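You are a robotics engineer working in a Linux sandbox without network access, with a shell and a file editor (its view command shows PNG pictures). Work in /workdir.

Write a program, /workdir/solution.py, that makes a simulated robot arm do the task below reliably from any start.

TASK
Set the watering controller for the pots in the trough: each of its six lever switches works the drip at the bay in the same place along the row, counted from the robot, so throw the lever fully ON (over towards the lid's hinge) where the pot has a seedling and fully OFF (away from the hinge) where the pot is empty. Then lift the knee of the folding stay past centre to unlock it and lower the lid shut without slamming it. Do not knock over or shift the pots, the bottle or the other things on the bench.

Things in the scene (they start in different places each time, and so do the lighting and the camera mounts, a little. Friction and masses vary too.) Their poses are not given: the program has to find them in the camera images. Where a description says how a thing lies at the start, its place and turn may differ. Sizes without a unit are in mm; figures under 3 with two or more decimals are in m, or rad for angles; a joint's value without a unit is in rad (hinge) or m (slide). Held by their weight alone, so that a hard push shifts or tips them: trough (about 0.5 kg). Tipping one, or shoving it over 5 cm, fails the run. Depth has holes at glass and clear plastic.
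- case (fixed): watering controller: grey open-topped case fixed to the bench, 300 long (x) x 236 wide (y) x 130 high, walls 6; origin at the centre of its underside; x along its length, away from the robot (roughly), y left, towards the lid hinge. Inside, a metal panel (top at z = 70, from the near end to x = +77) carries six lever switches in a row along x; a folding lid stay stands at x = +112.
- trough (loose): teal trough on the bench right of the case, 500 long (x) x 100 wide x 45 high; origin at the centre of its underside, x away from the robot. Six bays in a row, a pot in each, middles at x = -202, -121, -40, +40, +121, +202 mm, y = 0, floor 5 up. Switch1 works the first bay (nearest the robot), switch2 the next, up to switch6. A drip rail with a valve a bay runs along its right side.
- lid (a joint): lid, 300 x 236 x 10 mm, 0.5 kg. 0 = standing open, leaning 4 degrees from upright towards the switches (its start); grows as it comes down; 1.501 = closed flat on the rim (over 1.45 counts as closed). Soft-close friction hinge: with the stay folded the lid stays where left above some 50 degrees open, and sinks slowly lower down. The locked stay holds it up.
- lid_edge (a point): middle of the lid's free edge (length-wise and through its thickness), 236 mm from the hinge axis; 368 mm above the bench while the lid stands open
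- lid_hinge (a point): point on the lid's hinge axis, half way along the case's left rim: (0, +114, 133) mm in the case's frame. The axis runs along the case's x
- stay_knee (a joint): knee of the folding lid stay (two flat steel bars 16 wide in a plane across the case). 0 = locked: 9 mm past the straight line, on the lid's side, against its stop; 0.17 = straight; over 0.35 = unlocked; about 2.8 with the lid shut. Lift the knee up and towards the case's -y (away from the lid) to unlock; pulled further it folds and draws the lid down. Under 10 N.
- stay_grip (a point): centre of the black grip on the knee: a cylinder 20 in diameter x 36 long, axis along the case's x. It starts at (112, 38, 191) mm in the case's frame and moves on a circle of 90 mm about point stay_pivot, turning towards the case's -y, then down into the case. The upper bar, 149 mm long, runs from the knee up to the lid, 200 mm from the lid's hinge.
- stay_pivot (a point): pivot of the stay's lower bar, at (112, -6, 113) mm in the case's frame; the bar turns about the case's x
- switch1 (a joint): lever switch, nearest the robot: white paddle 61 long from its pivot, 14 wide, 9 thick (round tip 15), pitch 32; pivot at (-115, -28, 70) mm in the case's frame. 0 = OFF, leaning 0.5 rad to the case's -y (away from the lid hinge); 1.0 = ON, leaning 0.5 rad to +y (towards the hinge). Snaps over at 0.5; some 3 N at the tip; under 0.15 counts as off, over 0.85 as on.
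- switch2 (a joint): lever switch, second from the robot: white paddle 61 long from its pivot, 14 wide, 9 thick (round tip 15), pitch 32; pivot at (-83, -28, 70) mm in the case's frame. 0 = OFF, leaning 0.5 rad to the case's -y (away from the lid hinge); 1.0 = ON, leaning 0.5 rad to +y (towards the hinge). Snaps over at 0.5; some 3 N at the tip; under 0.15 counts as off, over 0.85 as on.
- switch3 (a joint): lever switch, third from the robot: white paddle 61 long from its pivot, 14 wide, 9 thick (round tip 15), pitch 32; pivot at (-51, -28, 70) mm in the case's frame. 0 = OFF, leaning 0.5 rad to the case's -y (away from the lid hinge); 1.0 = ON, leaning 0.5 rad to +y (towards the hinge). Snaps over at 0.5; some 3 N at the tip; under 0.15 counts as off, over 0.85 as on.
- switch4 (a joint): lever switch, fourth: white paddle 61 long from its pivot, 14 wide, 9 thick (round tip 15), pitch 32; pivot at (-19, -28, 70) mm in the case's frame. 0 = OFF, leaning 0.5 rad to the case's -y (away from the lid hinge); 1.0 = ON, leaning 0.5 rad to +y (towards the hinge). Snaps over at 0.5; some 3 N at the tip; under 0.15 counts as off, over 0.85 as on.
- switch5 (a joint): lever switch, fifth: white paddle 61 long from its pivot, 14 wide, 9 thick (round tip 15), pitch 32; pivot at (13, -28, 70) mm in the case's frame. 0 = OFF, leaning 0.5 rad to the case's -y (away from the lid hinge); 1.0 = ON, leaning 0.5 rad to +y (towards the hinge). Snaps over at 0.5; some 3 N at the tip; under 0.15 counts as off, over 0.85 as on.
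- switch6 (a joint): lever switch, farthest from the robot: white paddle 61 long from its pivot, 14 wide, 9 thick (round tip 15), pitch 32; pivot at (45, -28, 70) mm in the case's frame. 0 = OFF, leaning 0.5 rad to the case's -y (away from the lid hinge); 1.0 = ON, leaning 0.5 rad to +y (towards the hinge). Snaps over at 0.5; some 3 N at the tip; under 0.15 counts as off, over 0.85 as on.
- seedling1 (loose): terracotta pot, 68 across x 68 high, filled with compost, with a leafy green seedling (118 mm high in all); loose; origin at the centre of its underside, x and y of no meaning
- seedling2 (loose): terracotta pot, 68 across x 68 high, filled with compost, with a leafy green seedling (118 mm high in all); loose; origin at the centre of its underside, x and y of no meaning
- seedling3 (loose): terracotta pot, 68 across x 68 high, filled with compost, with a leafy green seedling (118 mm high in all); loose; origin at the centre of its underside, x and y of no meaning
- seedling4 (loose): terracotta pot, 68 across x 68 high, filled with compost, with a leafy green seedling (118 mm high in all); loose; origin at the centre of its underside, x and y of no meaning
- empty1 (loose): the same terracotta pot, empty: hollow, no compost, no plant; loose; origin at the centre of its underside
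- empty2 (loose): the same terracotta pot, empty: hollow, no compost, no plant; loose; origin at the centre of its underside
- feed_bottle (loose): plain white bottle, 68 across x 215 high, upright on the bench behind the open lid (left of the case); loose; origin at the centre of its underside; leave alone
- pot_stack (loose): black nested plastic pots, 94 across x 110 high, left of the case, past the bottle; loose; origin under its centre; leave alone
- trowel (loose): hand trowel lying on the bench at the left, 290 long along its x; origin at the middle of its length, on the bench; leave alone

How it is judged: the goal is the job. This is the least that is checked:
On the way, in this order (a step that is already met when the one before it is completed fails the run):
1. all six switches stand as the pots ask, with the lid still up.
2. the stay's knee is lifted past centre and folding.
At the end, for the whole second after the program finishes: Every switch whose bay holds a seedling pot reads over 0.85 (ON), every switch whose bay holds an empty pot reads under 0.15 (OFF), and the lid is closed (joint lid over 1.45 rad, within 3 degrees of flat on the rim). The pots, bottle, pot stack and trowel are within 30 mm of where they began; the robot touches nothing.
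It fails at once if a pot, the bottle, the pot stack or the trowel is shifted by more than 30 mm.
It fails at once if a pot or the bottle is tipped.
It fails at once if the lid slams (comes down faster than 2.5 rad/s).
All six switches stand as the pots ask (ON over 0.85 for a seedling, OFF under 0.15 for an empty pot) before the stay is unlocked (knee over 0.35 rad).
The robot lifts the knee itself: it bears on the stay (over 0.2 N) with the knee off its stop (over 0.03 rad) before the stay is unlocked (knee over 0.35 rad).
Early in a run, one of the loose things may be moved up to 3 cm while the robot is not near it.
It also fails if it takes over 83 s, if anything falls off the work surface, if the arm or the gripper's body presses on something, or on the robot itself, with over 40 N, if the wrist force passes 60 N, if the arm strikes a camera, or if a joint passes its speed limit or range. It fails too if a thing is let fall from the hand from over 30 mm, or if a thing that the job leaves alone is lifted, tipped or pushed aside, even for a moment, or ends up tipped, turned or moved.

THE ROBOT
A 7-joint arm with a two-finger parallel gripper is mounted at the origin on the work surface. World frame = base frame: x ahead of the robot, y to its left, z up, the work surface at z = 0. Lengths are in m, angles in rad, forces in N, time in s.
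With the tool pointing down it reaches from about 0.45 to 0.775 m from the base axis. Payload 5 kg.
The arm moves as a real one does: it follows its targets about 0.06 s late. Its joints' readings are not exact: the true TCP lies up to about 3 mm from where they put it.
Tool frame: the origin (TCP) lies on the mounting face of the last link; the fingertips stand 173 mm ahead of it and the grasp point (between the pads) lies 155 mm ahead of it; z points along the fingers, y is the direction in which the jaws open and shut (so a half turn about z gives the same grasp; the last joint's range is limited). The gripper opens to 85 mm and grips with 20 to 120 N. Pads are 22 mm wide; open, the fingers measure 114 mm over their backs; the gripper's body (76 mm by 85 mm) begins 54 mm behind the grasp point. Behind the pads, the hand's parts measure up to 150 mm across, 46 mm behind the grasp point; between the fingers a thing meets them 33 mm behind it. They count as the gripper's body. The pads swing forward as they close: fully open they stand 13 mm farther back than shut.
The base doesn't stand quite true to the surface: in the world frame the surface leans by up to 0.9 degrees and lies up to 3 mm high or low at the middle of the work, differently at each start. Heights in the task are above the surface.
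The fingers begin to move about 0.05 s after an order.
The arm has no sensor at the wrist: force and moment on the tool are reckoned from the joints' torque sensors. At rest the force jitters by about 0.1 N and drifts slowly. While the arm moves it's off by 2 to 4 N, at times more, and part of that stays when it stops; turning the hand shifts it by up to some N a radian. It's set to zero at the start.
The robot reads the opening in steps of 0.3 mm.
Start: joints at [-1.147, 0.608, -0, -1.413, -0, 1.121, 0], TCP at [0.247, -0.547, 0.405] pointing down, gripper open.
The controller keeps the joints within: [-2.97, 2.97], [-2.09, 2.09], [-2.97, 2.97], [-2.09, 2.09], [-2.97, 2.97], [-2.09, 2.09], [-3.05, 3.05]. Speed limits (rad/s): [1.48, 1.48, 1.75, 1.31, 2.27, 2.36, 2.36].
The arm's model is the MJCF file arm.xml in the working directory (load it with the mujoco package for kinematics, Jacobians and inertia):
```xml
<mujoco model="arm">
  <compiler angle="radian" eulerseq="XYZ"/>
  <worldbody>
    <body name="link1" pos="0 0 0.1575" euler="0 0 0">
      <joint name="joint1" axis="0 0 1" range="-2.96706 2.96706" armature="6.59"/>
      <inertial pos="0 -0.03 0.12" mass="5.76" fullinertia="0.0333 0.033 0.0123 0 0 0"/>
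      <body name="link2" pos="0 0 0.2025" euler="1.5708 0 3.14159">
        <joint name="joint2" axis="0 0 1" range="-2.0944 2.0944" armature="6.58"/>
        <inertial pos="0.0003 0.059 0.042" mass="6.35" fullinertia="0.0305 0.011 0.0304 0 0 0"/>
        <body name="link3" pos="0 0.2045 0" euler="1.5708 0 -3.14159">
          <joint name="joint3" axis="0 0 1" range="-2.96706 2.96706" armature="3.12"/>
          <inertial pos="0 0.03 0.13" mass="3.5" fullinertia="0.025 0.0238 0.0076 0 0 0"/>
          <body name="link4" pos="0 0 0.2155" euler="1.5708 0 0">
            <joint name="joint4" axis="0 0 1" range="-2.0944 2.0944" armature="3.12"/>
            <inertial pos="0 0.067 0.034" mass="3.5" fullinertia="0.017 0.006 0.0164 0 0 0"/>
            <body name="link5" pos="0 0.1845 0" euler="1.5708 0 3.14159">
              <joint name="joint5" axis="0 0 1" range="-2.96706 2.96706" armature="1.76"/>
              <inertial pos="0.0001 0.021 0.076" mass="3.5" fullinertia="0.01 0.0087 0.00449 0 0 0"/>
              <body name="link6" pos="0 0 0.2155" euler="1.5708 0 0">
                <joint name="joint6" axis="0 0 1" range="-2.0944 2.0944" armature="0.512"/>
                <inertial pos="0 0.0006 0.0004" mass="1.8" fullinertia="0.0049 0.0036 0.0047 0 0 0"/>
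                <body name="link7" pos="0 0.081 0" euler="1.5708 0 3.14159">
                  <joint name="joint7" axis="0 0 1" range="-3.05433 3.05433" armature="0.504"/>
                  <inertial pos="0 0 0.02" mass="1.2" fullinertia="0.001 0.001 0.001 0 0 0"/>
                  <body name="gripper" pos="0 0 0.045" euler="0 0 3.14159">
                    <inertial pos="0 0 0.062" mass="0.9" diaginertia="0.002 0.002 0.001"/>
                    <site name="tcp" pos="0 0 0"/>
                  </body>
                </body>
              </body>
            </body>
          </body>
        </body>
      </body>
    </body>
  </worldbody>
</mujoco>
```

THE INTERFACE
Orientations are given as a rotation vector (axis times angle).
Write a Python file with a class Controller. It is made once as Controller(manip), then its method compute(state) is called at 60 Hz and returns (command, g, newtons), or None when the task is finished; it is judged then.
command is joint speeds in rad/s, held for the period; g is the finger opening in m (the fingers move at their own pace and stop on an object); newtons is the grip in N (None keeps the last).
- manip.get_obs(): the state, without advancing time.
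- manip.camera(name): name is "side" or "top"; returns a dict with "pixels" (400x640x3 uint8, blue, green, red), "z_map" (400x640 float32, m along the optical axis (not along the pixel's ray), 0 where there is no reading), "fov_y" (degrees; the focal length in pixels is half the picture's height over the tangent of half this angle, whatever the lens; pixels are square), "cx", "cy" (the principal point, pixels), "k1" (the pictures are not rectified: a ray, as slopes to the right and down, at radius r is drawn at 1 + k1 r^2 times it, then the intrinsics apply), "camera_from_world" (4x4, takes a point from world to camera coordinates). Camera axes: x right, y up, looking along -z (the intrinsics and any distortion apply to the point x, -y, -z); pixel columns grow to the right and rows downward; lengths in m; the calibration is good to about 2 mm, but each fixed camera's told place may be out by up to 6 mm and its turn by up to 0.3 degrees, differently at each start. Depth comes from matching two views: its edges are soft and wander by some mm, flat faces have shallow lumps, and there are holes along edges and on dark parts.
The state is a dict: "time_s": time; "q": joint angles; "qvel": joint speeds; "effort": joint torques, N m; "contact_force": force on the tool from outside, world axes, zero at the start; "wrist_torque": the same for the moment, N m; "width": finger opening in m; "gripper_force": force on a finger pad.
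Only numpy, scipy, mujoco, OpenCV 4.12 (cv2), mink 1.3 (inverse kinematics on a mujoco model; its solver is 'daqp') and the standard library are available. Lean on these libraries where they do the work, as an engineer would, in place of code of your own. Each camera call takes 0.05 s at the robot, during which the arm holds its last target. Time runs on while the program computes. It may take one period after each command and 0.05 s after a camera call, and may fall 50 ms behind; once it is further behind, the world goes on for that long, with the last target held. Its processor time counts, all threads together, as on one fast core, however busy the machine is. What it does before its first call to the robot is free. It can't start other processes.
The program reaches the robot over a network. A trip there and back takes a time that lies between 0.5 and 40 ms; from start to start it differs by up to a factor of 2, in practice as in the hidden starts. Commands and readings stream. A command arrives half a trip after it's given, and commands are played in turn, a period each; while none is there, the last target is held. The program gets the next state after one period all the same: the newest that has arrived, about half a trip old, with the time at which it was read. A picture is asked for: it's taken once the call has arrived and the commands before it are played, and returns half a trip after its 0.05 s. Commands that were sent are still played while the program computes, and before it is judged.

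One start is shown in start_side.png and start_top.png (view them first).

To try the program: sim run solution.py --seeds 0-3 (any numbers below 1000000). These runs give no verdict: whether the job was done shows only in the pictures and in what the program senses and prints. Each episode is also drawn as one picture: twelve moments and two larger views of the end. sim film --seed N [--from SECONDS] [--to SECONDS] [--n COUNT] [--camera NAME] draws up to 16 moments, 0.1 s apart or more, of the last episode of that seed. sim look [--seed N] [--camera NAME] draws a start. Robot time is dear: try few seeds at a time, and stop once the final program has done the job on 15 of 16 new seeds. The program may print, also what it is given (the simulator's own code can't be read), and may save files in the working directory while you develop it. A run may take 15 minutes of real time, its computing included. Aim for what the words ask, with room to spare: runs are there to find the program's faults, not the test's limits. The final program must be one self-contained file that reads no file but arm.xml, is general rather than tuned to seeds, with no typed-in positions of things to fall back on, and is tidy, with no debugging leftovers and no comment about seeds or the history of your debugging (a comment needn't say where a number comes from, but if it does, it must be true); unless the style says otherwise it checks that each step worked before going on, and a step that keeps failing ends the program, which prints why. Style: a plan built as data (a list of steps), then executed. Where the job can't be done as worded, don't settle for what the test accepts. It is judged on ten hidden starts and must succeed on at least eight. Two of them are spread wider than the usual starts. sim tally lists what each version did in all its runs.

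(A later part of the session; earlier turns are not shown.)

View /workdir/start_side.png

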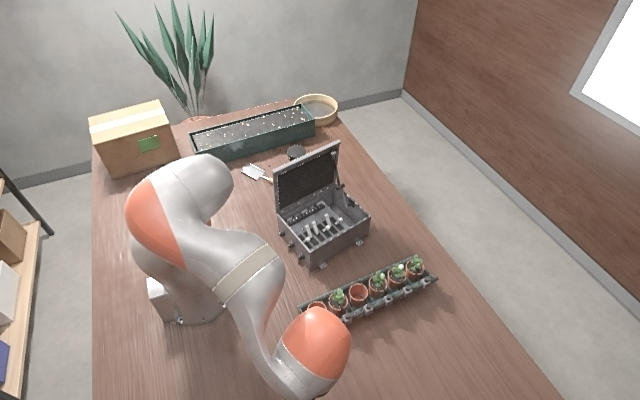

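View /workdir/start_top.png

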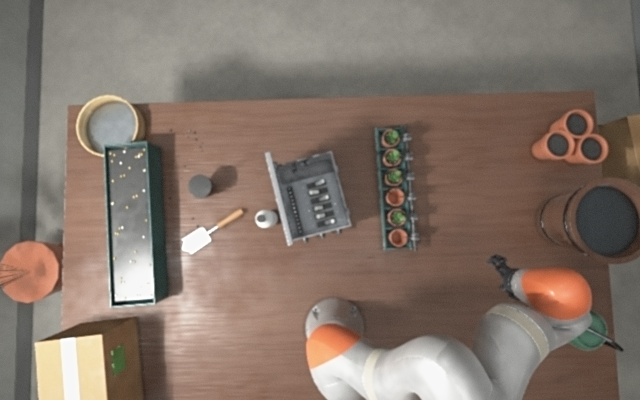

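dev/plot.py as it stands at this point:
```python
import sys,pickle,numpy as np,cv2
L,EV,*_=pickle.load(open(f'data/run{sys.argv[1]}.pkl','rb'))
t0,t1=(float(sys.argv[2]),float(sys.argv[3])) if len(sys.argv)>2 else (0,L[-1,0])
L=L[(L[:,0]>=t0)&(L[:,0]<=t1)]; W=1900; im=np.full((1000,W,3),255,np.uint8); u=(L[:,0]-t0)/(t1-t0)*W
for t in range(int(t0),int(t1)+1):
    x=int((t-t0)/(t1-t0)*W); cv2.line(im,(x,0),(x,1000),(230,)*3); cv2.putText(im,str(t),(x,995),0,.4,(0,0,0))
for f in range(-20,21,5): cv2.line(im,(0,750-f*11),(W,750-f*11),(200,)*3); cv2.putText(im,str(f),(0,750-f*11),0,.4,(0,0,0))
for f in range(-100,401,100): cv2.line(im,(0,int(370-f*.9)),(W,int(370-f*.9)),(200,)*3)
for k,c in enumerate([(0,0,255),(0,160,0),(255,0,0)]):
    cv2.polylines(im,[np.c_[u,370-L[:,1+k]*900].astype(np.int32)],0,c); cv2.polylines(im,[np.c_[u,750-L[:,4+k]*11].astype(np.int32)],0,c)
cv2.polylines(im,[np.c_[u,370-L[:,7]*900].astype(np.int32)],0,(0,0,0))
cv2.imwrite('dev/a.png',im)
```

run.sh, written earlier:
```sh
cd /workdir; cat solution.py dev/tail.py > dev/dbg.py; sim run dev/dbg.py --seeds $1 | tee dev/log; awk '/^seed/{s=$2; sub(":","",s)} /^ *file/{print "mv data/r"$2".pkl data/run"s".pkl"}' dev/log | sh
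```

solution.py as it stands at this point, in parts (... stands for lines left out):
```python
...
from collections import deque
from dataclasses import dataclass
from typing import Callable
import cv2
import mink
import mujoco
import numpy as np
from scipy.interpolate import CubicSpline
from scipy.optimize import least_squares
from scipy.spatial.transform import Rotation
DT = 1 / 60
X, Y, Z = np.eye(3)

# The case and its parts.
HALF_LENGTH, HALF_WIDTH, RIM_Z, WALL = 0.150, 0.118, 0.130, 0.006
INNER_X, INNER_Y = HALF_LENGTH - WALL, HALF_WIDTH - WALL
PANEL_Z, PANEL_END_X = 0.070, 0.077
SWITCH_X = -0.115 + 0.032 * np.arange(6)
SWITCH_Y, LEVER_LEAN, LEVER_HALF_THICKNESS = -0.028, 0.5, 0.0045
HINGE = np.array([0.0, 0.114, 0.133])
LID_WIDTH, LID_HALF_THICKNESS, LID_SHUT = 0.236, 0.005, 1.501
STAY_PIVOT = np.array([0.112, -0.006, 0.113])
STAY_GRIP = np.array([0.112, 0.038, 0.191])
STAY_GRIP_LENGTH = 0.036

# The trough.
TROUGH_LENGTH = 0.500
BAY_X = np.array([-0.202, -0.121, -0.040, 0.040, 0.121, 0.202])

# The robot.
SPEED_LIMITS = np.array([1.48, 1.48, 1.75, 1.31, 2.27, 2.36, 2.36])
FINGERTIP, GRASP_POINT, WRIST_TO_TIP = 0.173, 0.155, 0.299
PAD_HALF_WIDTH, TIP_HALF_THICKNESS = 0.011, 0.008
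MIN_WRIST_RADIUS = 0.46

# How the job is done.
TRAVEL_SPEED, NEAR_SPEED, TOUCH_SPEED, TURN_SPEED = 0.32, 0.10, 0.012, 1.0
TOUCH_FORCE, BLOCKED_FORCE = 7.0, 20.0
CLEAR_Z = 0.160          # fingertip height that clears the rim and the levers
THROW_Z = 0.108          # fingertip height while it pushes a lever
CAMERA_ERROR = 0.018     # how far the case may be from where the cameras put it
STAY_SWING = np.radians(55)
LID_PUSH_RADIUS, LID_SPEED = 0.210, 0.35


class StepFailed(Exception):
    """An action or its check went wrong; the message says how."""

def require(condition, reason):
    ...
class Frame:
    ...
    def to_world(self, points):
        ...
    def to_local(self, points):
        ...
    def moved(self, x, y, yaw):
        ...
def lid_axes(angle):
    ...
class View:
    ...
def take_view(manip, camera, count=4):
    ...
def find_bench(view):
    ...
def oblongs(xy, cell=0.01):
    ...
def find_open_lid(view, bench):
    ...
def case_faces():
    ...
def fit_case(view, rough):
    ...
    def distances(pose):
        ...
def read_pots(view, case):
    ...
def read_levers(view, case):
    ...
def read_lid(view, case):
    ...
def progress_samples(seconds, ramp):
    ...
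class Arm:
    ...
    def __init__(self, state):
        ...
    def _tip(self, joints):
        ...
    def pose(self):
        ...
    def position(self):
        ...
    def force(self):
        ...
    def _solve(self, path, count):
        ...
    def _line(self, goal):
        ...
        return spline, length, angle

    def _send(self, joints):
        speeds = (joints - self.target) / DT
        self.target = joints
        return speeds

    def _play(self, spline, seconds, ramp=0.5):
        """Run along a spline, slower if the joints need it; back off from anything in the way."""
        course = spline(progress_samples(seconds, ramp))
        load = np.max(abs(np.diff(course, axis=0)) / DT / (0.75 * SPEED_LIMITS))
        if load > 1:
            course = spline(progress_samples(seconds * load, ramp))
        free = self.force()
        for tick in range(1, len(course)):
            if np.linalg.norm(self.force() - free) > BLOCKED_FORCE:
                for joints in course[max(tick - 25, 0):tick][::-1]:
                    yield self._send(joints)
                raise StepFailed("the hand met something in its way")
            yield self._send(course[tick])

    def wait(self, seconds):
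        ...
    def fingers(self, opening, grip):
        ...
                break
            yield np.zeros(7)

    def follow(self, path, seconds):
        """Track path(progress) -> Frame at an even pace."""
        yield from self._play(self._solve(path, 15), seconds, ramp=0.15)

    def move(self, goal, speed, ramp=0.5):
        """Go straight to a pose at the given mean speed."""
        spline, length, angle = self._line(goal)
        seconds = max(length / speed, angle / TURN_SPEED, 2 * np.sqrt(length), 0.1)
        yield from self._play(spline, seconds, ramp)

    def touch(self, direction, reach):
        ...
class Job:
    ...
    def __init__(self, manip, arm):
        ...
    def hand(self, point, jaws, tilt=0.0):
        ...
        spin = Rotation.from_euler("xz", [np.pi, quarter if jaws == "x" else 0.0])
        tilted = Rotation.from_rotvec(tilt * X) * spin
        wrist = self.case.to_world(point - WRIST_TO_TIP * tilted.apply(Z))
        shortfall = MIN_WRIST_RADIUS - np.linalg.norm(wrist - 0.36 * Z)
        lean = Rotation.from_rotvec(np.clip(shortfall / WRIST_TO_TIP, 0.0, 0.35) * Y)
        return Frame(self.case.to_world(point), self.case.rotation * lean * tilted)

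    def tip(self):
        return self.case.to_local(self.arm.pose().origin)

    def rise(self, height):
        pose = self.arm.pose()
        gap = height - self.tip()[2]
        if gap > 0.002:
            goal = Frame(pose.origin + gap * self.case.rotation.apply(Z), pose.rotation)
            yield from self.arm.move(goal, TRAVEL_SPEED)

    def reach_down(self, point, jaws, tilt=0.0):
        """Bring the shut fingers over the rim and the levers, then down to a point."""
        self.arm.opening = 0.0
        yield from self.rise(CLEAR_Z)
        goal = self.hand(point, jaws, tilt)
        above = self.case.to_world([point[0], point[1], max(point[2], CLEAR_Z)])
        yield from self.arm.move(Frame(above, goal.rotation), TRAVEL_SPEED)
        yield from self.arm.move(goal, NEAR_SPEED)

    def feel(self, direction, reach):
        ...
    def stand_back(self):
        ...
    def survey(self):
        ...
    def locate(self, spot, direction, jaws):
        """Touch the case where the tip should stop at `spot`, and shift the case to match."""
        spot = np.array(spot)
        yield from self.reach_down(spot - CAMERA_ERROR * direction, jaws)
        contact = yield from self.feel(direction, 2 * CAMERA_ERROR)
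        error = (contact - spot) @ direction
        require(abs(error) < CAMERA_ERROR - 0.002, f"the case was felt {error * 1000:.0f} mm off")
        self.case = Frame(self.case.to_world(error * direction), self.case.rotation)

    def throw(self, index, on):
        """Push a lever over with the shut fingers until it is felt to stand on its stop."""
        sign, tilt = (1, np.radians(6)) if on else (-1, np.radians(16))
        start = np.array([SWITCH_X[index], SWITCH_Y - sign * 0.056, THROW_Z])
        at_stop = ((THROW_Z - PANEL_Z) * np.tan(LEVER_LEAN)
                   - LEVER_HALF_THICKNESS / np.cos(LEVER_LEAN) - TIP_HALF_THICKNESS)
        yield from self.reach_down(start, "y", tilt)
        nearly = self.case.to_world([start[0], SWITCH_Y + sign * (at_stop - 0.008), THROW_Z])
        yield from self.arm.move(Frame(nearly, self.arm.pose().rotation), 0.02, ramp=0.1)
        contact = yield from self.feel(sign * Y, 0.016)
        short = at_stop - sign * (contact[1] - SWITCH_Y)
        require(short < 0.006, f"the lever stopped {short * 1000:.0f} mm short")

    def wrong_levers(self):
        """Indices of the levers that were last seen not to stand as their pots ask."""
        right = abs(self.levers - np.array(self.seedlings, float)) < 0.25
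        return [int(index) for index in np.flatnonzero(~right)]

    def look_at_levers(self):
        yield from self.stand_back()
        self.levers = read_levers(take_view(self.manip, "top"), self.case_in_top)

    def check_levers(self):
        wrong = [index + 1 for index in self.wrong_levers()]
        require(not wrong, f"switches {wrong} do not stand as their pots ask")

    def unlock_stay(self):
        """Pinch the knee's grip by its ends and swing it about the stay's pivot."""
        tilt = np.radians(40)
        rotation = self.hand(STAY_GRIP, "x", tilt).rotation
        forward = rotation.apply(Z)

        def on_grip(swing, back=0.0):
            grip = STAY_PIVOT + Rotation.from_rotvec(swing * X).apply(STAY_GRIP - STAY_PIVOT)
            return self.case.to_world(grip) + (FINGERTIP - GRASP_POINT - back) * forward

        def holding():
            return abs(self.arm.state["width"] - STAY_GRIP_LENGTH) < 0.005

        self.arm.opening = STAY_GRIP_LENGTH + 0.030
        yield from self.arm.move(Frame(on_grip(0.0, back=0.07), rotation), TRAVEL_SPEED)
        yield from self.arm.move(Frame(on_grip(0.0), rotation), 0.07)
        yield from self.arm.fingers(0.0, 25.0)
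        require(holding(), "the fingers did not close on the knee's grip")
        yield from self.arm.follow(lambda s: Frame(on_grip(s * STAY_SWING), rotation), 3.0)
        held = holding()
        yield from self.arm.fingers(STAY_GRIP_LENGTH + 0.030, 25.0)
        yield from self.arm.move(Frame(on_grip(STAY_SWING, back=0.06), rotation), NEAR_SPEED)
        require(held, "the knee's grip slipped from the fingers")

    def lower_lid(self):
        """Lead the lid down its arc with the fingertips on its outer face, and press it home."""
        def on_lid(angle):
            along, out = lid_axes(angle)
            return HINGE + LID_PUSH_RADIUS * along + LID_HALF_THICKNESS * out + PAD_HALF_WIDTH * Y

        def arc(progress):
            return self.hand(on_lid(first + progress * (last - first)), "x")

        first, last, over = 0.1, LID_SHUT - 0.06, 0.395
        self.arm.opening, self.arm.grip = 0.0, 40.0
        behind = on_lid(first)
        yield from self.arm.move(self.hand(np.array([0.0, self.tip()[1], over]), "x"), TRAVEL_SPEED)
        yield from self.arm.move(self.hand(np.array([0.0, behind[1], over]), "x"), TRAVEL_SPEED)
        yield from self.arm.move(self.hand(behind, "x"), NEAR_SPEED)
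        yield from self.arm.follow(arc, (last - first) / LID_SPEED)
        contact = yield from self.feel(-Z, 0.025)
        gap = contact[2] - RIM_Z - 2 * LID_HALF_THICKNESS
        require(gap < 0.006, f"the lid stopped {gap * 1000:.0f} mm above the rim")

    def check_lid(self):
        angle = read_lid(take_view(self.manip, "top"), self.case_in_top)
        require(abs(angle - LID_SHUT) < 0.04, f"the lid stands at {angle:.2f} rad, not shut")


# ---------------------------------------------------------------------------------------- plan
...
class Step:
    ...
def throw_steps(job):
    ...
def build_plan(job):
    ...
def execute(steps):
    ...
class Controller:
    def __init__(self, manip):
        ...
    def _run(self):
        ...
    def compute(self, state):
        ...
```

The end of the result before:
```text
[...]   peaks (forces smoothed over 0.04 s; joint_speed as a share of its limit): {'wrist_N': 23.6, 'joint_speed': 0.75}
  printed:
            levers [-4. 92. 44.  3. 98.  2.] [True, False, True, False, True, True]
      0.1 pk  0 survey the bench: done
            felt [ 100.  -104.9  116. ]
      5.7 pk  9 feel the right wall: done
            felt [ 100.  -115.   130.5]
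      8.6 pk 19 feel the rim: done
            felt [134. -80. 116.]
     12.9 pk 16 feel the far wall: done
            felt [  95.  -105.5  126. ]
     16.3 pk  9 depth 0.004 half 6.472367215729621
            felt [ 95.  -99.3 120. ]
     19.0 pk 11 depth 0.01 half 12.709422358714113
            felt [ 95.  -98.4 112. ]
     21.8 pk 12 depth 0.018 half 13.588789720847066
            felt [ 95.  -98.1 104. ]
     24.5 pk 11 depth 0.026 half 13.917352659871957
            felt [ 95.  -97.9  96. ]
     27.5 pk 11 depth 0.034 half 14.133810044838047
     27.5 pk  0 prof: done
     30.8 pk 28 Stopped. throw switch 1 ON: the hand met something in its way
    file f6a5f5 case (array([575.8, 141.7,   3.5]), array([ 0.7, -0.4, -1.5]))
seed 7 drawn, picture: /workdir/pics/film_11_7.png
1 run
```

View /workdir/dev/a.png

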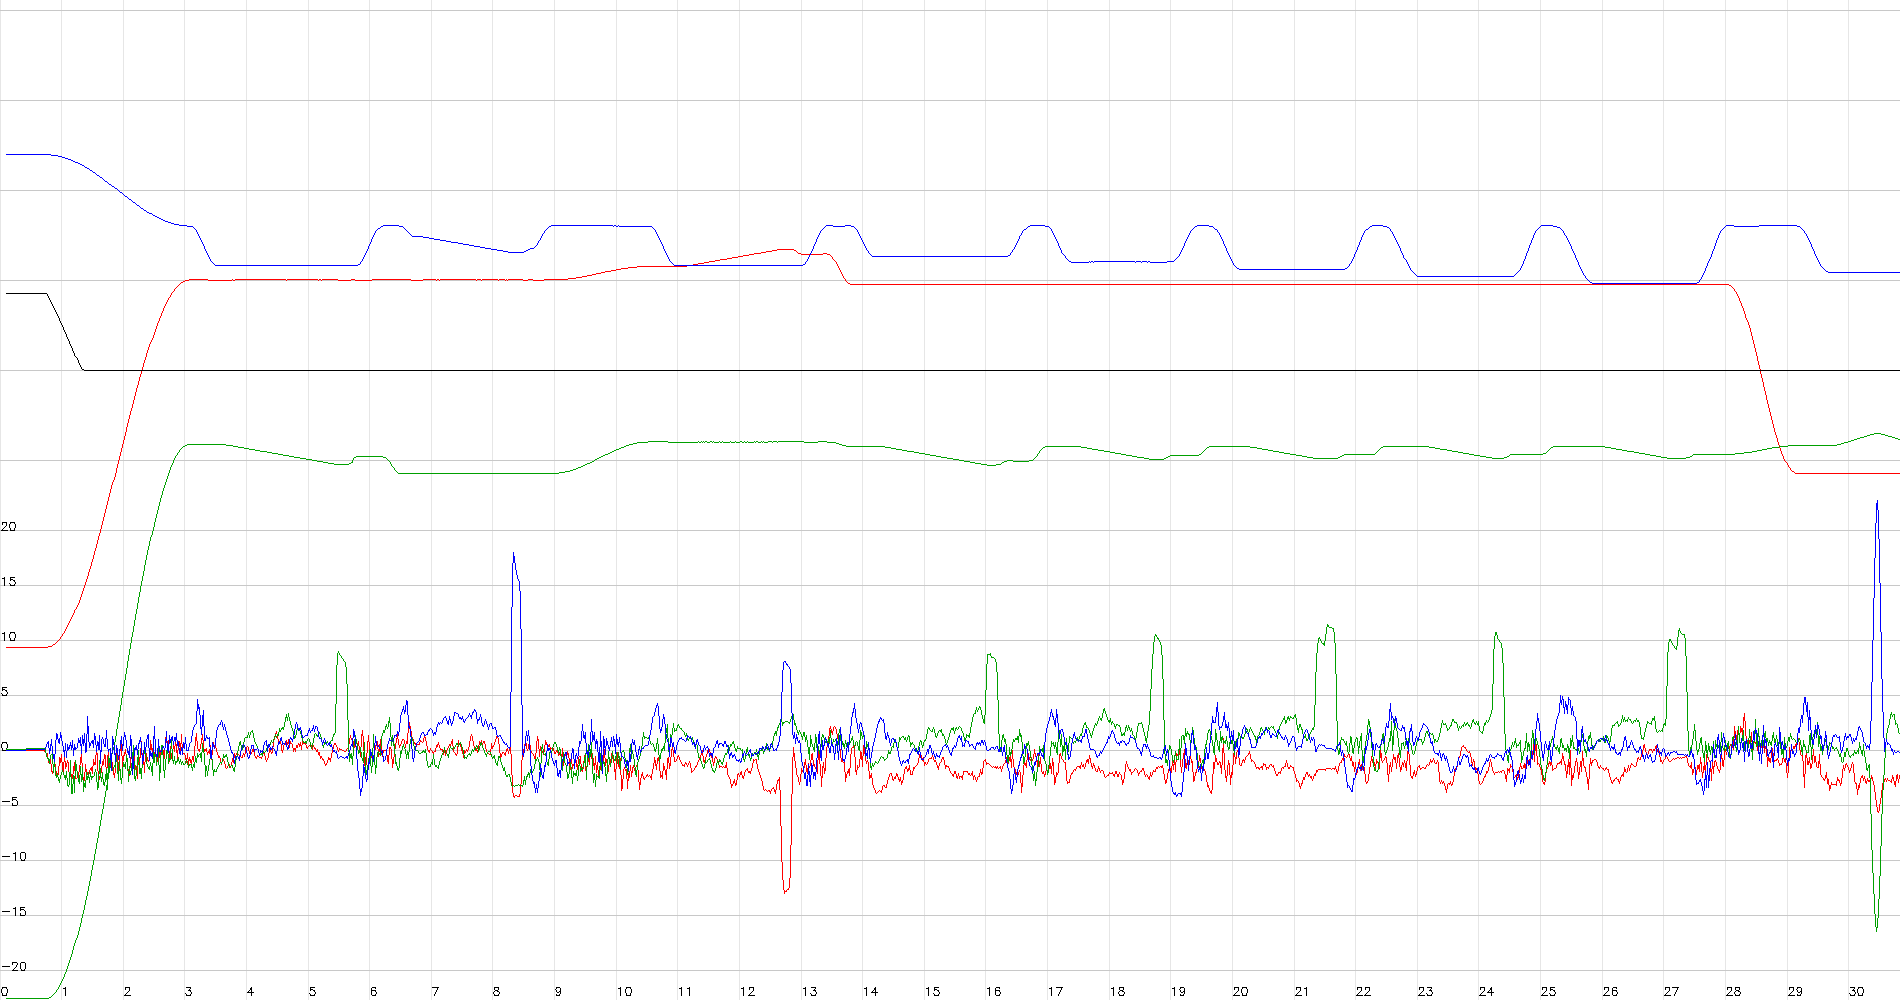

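```bash
cd /workdir; for s in $(seq 20 39); do sim look --seed $s --camera top; done > dev/looks; tail -2 dev/looks; python - <<'E'
import cv2,numpy as np,re
fs=re.findall(r'/\S+\.png',open('/workdir/dev/looks').read())
im=[cv2.imread(f)[70:320,150:500] for f in fs]
cv2.imwrite('/workdir/dev/b.png',np.vstack([np.hstack(im[i:i+5]) for i in range(0,20,5)]))
E
```

View /workdir/dev/b.png

```text
picture: /workdir/pics/look_19.png
picture: /workdir/pics/look_20.png
```

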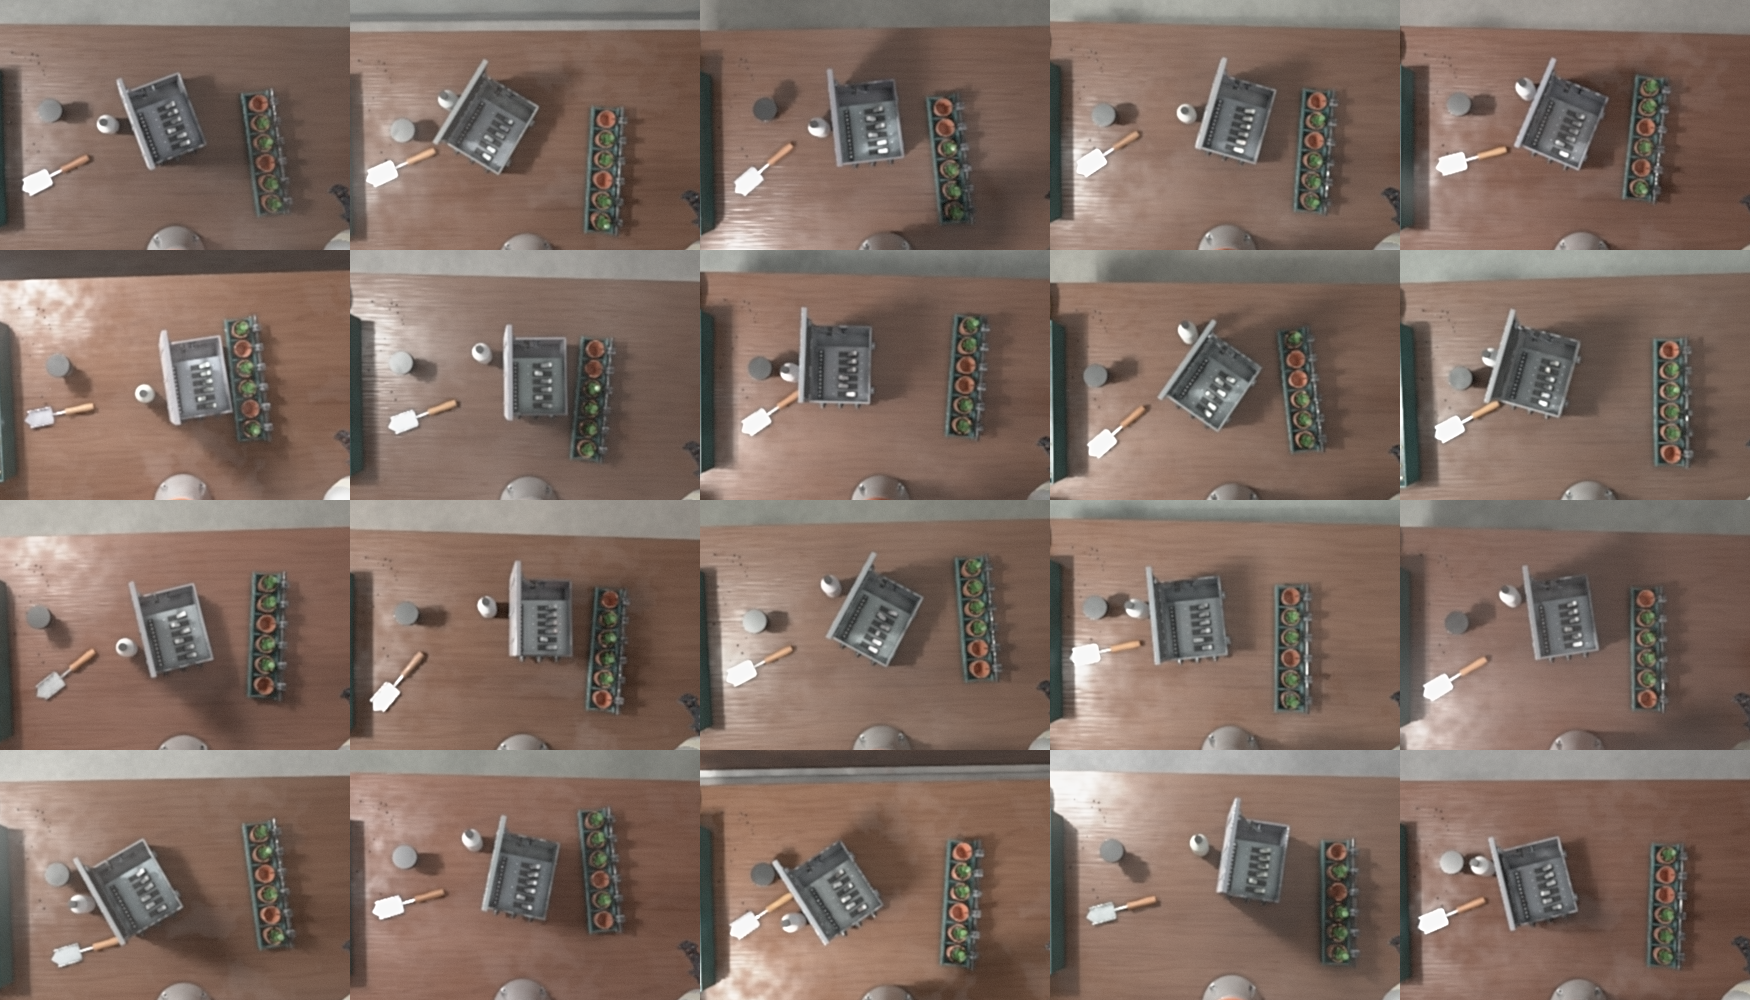

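```bash
cd /workdir; python - <<'E'
s=open('solution.py').read()
a=s.index('    def hand('); b=s.index('    def tip(self)')
s=s[:a]+'''    def attitude(self, points, jaws, tilt=0.0):
        """World rotation of the hand: pointing down, with the jaws along the case's "x" or "y".

        It is tilted away from the lid by `tilt`, and departs from that by the least that keeps
        the wrist within reach while the tip visits the points.
        """
        bearing = np.arctan2(self.case.origin[1], self.case.origin[0])
        turned_right = self.case.rotation.as_rotvec()[2] < bearing - 0.35
        quarter = np.pi / 2 if turned_right else -np.pi / 2   # keeps the last joint in its range
        spin = Rotation.from_euler("xz", [np.pi, quarter if jaws == "x" else 0.0])
        departures = np.radians(np.mgrid[-8:9:2, -24:25:2].reshape(2, -1).T)
        options = self.case.rotation * Rotation.from_euler("xy", departures + [tilt, 0]) * spin
        tips = self.case.to_world(np.atleast_2d(points))[:, None]
        reach = np.linalg.norm(tips - WRIST_TO_TIP * options.apply(Z) - SHOULDER, axis=2)
        excess = abs(reach - np.clip(reach, *WRIST_REACH)).max(axis=0)
        return options[int(np.argmin(30 * excess + np.linalg.norm(departures, axis=1)))]

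    def at(self, point, rotation):
        return Frame(self.case.to_world(point), rotation)

'''+s[b:]
a=s.index('    def reach_down('); b=s.index('    def feel(')
s=s[:a]+'''    def reach_down(self, point, rotation):
        """Bring the shut fingers over the rim and the levers, then down to a point."""
        self.arm.opening = 0.0
        yield from self.rise(CLEAR_Z)
        yield from self.arm.move(self.at([*point[:2], CLEAR_Z], rotation), TRAVEL_SPEED)
        yield from self.arm.move(self.at(point, rotation), NEAR_SPEED)

'''+s[b:]
s=s.replace("yield from self.reach_down(spot - CAMERA_ERROR * direction, jaws)","yield from self.reach_down(spot - CAMERA_ERROR * direction, self.attitude(spot, jaws))")
a=s.index('    def throw('); b=s.index('    def wrong_levers(')
s=s[:a]+'''    def throw(self, index, on):
        """Push a lever over with the shut fingers until it is felt to stand on its stop.

        The fingers' flat backs do the pushing, and they rise with the lever's tip at first, so
        that it cannot wedge under them.
        """
        sign, tilt = (1, np.radians(4)) if on else (-1, np.radians(10))

        def stroke(offset):
            height = np.interp(offset, [-0.054, -0.030], THROW_Z)
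            return np.array([SWITCH_X[index], SWITCH_Y + sign * offset, height])

        first, last = -0.054, STOP_OFFSET - 0.006
        rotation = self.attitude([stroke(first), stroke(last)], "y", tilt)
        yield from self.reach_down(stroke(first), rotation)
        yield from self.arm.follow(lambda s: self.at(stroke(first + s * (last - first)), rotation),
                                   (last - first) / THROW_SPEED)
        contact = yield from self.feel(sign * Y, 0.016)
        short = STOP_OFFSET - sign * (contact[1] - SWITCH_Y)
        require(short < 0.005, f"the lever stopped {short * 1000:.0f} mm short")

'''+s[b:]
a=s.index('    def unlock_stay('); b=s.index('    def check_lid(')
s=s[:a]+'''    def unlock_stay(self):
        """Pinch the knee's grip by its ends and swing it about the stay's pivot."""
        def grip(progress):
            swing = Rotation.from_rotvec(progress * STAY_SWING * X)
            return STAY_PIVOT + swing.apply(STAY_GRIP - STAY_PIVOT)

        def on_grip(progress, back=0.0):
            ahead = (FINGERTIP - GRASP_POINT - back) * rotation.apply(Z)
            return Frame(self.case.to_world(grip(progress)) + ahead, rotation)

        def holding():
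            return abs(self.arm.state["width"] - STAY_GRIP_LENGTH) < 0.005

        rotation = self.attitude([grip(0), grip(1) - 0.02 * Y + 0.03 * Z], "x", np.radians(38))
        yield from self.arm.fingers(STAY_GRIP_LENGTH + 0.030, 25.0)
        yield from self.arm.move(on_grip(0, back=0.07), TRAVEL_SPEED)
        yield from self.arm.move(on_grip(0), 0.06)
        yield from self.arm.fingers(0.0, 25.0)
        require(holding(), "the fingers did not close on the knee's grip")
        yield from self.arm.follow(on_grip, 3.0)
        held = holding()
        yield from self.arm.fingers(STAY_GRIP_LENGTH + 0.030, 25.0)
        yield from self.arm.move(on_grip(1, back=0.05), NEAR_SPEED)
        require(held, "the knee's grip slipped from the fingers")

    def lower_lid(self):
        """Lead the lid down its arc with the fingertips on its outer face, and press it home."""
        def on_lid(progress):
            along, out = lid_axes(first + progress * (last - first))
            return HINGE + LID_PUSH_RADIUS * along + LID_HALF_THICKNESS * out + PAD_HALF_WIDTH * Y

        first, last, over = 0.05, LID_SHUT - 0.06, 0.395
        front, behind = np.array([0.0, -0.04, over]), np.array([*on_lid(0)[:2], over])
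        rotation = self.attitude([front, behind, on_lid(1)], "x")
        self.arm.opening, self.arm.grip = 0.0, 40.0
        for point in (front, behind):
            yield from self.arm.move(self.at(point, rotation), TRAVEL_SPEED)
        yield from self.arm.move(self.at(on_lid(0), rotation), NEAR_SPEED)
        yield from self.arm.follow(lambda s: self.at(on_lid(s), rotation), (last - first) / LID_SPEED)
        contact = yield from self.feel(-Z, 0.025)
        gap = contact[2] - RIM_Z - 2 * LID_HALF_THICKNESS
        require(gap < 0.006, f"the lid stopped {gap * 1000:.0f} mm above the rim")

'''+s[b:]
s=s.replace("PAD_HALF_WIDTH, TIP_HALF_THICKNESS = 0.011, 0.008\nMIN_WRIST_RADIUS = 0.46","PAD_HALF_WIDTH = 0.011\nSHOULDER, WRIST_REACH = 0.36 * Z, (0.445, 0.79)")
s=s.replace("THROW_Z = 0.108          # fingertip height while it pushes a lever","THROW_Z = (0.088, 0.102)   # fingertip height at the start of a lever's stroke, and later\nSTOP_OFFSET = 0.003      # how far the tip is past a lever's pivot with the lever on its stop\nTHROW_SPEED = 0.028")
s=s.replace("SWITCH_Y, LEVER_LEAN, LEVER_HALF_THICKNESS = -0.028, 0.5, 0.0045","SWITCH_Y, LEVER_LEAN = -0.028, 0.5")
s=s.replace("STAY_SWING = np.radians(55)","STAY_SWING = np.radians(48)")
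s=s.replace("def move(self, goal, speed, ramp=0.5)","def move(self, goal, speed)").replace("self._play(spline, seconds, ramp)","self._play(spline, seconds, ramp=0.5)").replace("def _play(self, spline, seconds, ramp=0.5)","def _play(self, spline, seconds, ramp)")
open('solution.py','w').write(s)
k=open('dev/kin.py').read()
k=k[:k.index("  run(.575")]+'''  for r,az in((.5,-8),(.5,25),(.58,5),(.65,-8),(.65,25)):
    for rel in(-52,-15,28): run(r*np.cos(np.radians(az)),r*np.sin(np.radians(az)),az+rel)
'''
open('dev/kin.py','w').write(k)
E
python dev/kin.py;  sh dev/run.sh 7; python dev/plot.py 7 12 66
```

View /workdir/dev/a.png

```text
0.50 -0.07  -60 t=59 qmax [1.15 0.65 0.   2.01 1.08 1.47 2.  ] v [0.64 0.39 0.   0.59 0.63 0.41 0.75] @39.1 acc 5 lidgap 0.068 []
0.50 -0.07  -23 t=58 qmax [1.15 0.79 0.   2.   0.79 1.42 2.02] v [0.63 0.6  0.   0.65 0.55 0.22 0.75] @0.8 acc 4 lidgap 0.092 []
0.50 -0.07   20 t=59 qmax [1.15 0.99 0.   1.99 0.54 1.69 1.28] v [0.64 0.76 0.   0.72 0.35 0.23 0.64] @39.5 acc 4 lidgap 0.092 []
0.45 0.21  -27 t=44 qmax [1.15 0.65 0.   2.05 0.29 1.12 0.97] v [0.75 0.27 0.   0.52 0.17 0.31 0.68] @31.5 acc 5 lidgap 0.068 ["unlock the stay: the path leaves the arm's reach; trying again", "unlock the stay: the path leaves the arm's reach; trying again", "Stopped. unlock the stay: the path leaves the arm's reach"]
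0.45 0.21   10 t=62 qmax [1.15 0.79 0.   2.05 0.79 1.42 2.02] v [0.75 0.6  0.   0.65 0.55 0.22 0.64] @49.2 acc 4 lidgap 0.092 []
0.45 0.21   53 t=62 qmax [1.15 0.99 0.   2.02 0.54 1.69 1.28] v [0.75 0.76 0.   0.72 0.35 0.23 0.64] @42.4 acc 4 lidgap 0.092 []
0.58 0.05  -47 t=60 qmax [1.15 0.79 0.   1.99 0.99 1.59 1.83] v [0.71 0.43 0.   0.75 0.66 0.48 0.75] @41.2 acc 6 lidgap 0.092 []
0.58 0.05  -10 t=60 qmax [1.15 0.96 0.   1.99 0.75 1.51 2.  ] v [0.68 0.55 0.   0.75 0.54 0.21 0.64] @7.7 acc 5 lidgap 0.092 []
0.58 0.05   33 t=61 qmax [1.15 1.16 0.   1.8  0.57 1.75 1.25] v [0.65 0.7  0.   0.75 0.37 0.21 0.64] @41.2 acc 6 lidgap 0.092 []
0.64 -0.09  -60 t=59 qmax [1.15 0.93 0.   1.83 0.9  1.66 1.68] v [0.64 0.39 0.   0.75 0.71 0.51 0.76] @39.4 acc 7 lidgap 0.092 []
0.64 -0.09  -23 t=60 qmax [1.15 1.15 0.   1.78 0.71 1.64 1.98] v [0.6  0.54 0.   0.75 0.52 0.2  0.71] @7.5 acc 7 lidgap 0.092 []
0.64 -0.09   20 t=60 qmax [1.15 1.23 0.   1.58 0.68 1.6  1.24] v [0.57 0.53 0.   0.75 0.49 0.18 0.65] @1.7 acc 8 lidgap 0.092 []
0.59 0.27  -27 t=63 qmax [1.15 0.93 0.   2.   0.9  1.66 1.68] v [0.75 0.39 0.   0.75 0.71 0.51 0.76] @42.1 acc 7 lidgap 0.092 []
0.59 0.27   10 t=63 qmax [1.15 1.15 0.   1.88 0.71 1.64 1.98] v [0.73 0.54 0.   0.75 0.52 0.2  0.64] @8.4 acc 7 lidgap 0.092 []
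0.59 0.27   53 t=64 qmax [1.15 1.23 0.   1.88 0.68 1.6  1.24] v [0.72 0.53 0.   0.75 0.49 0.18 0.65] @8.8 acc 8 lidgap 0.092 []
seed 7: ran (49.7 s, 0.34 s of it while the program computed)
  peaks (forces smoothed over 0.04 s; joint_speed as a share of its limit): {'wrist_N': 20.05, 'joint_speed': 0.75}
  printed:
            levers [-4. 92. 44.  3. 98.  2.] [True, False, True, False, True, True]
      0.1 pk  0 survey the bench: done
            felt [ 100.  -104.9  116. ]
      5.7 pk  9 feel the right wall: done
            felt [ 100.  -115.   130.5]
      8.6 pk 19 feel the rim: done
            felt [134. -80. 116.]
     12.9 pk 16 feel the far wall: done
            felt [-115.  -22.  102.]
     18.5 pk 11 throw switch 1 ON: done
            felt [-83.  -29.7 102. ]
     22.9 pk 15 throw switch 2 OFF: done
            felt [-51.  -22.1 102. ]
     27.6 pk 11 throw switch 3 ON: done
            felt [ 45.  -21.9 101.9]
     32.6 pk 12 throw switch 6 ON: done
            levers [89. -3. 95.  1. 97. 95.] [True, False, True, False, True, True]
     35.6 pk  5 look at the switches: done
    file 9d8447 case (array([575.8, 141.7,   3.5]), array([ 0.7, -0.4, -1.5]))
     41.7 pk 49 unlock the stay: the hand met something in its way; trying again
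     45.0 pk 48 unlock the stay: the hand met something in its way; trying again
     48.4 pk 49 Stopped. unlock the stay: the hand met something in its way
    file 9d8447 case (array([575.8, 141.7,   3.5]), array([ 0.7, -0.4, -1.5]))
seed 7 drawn, picture: /workdir/pics/film_12_7.png
1 run
mv: cannot stat 'data/r9d8447.pkl': No such file or directory
```

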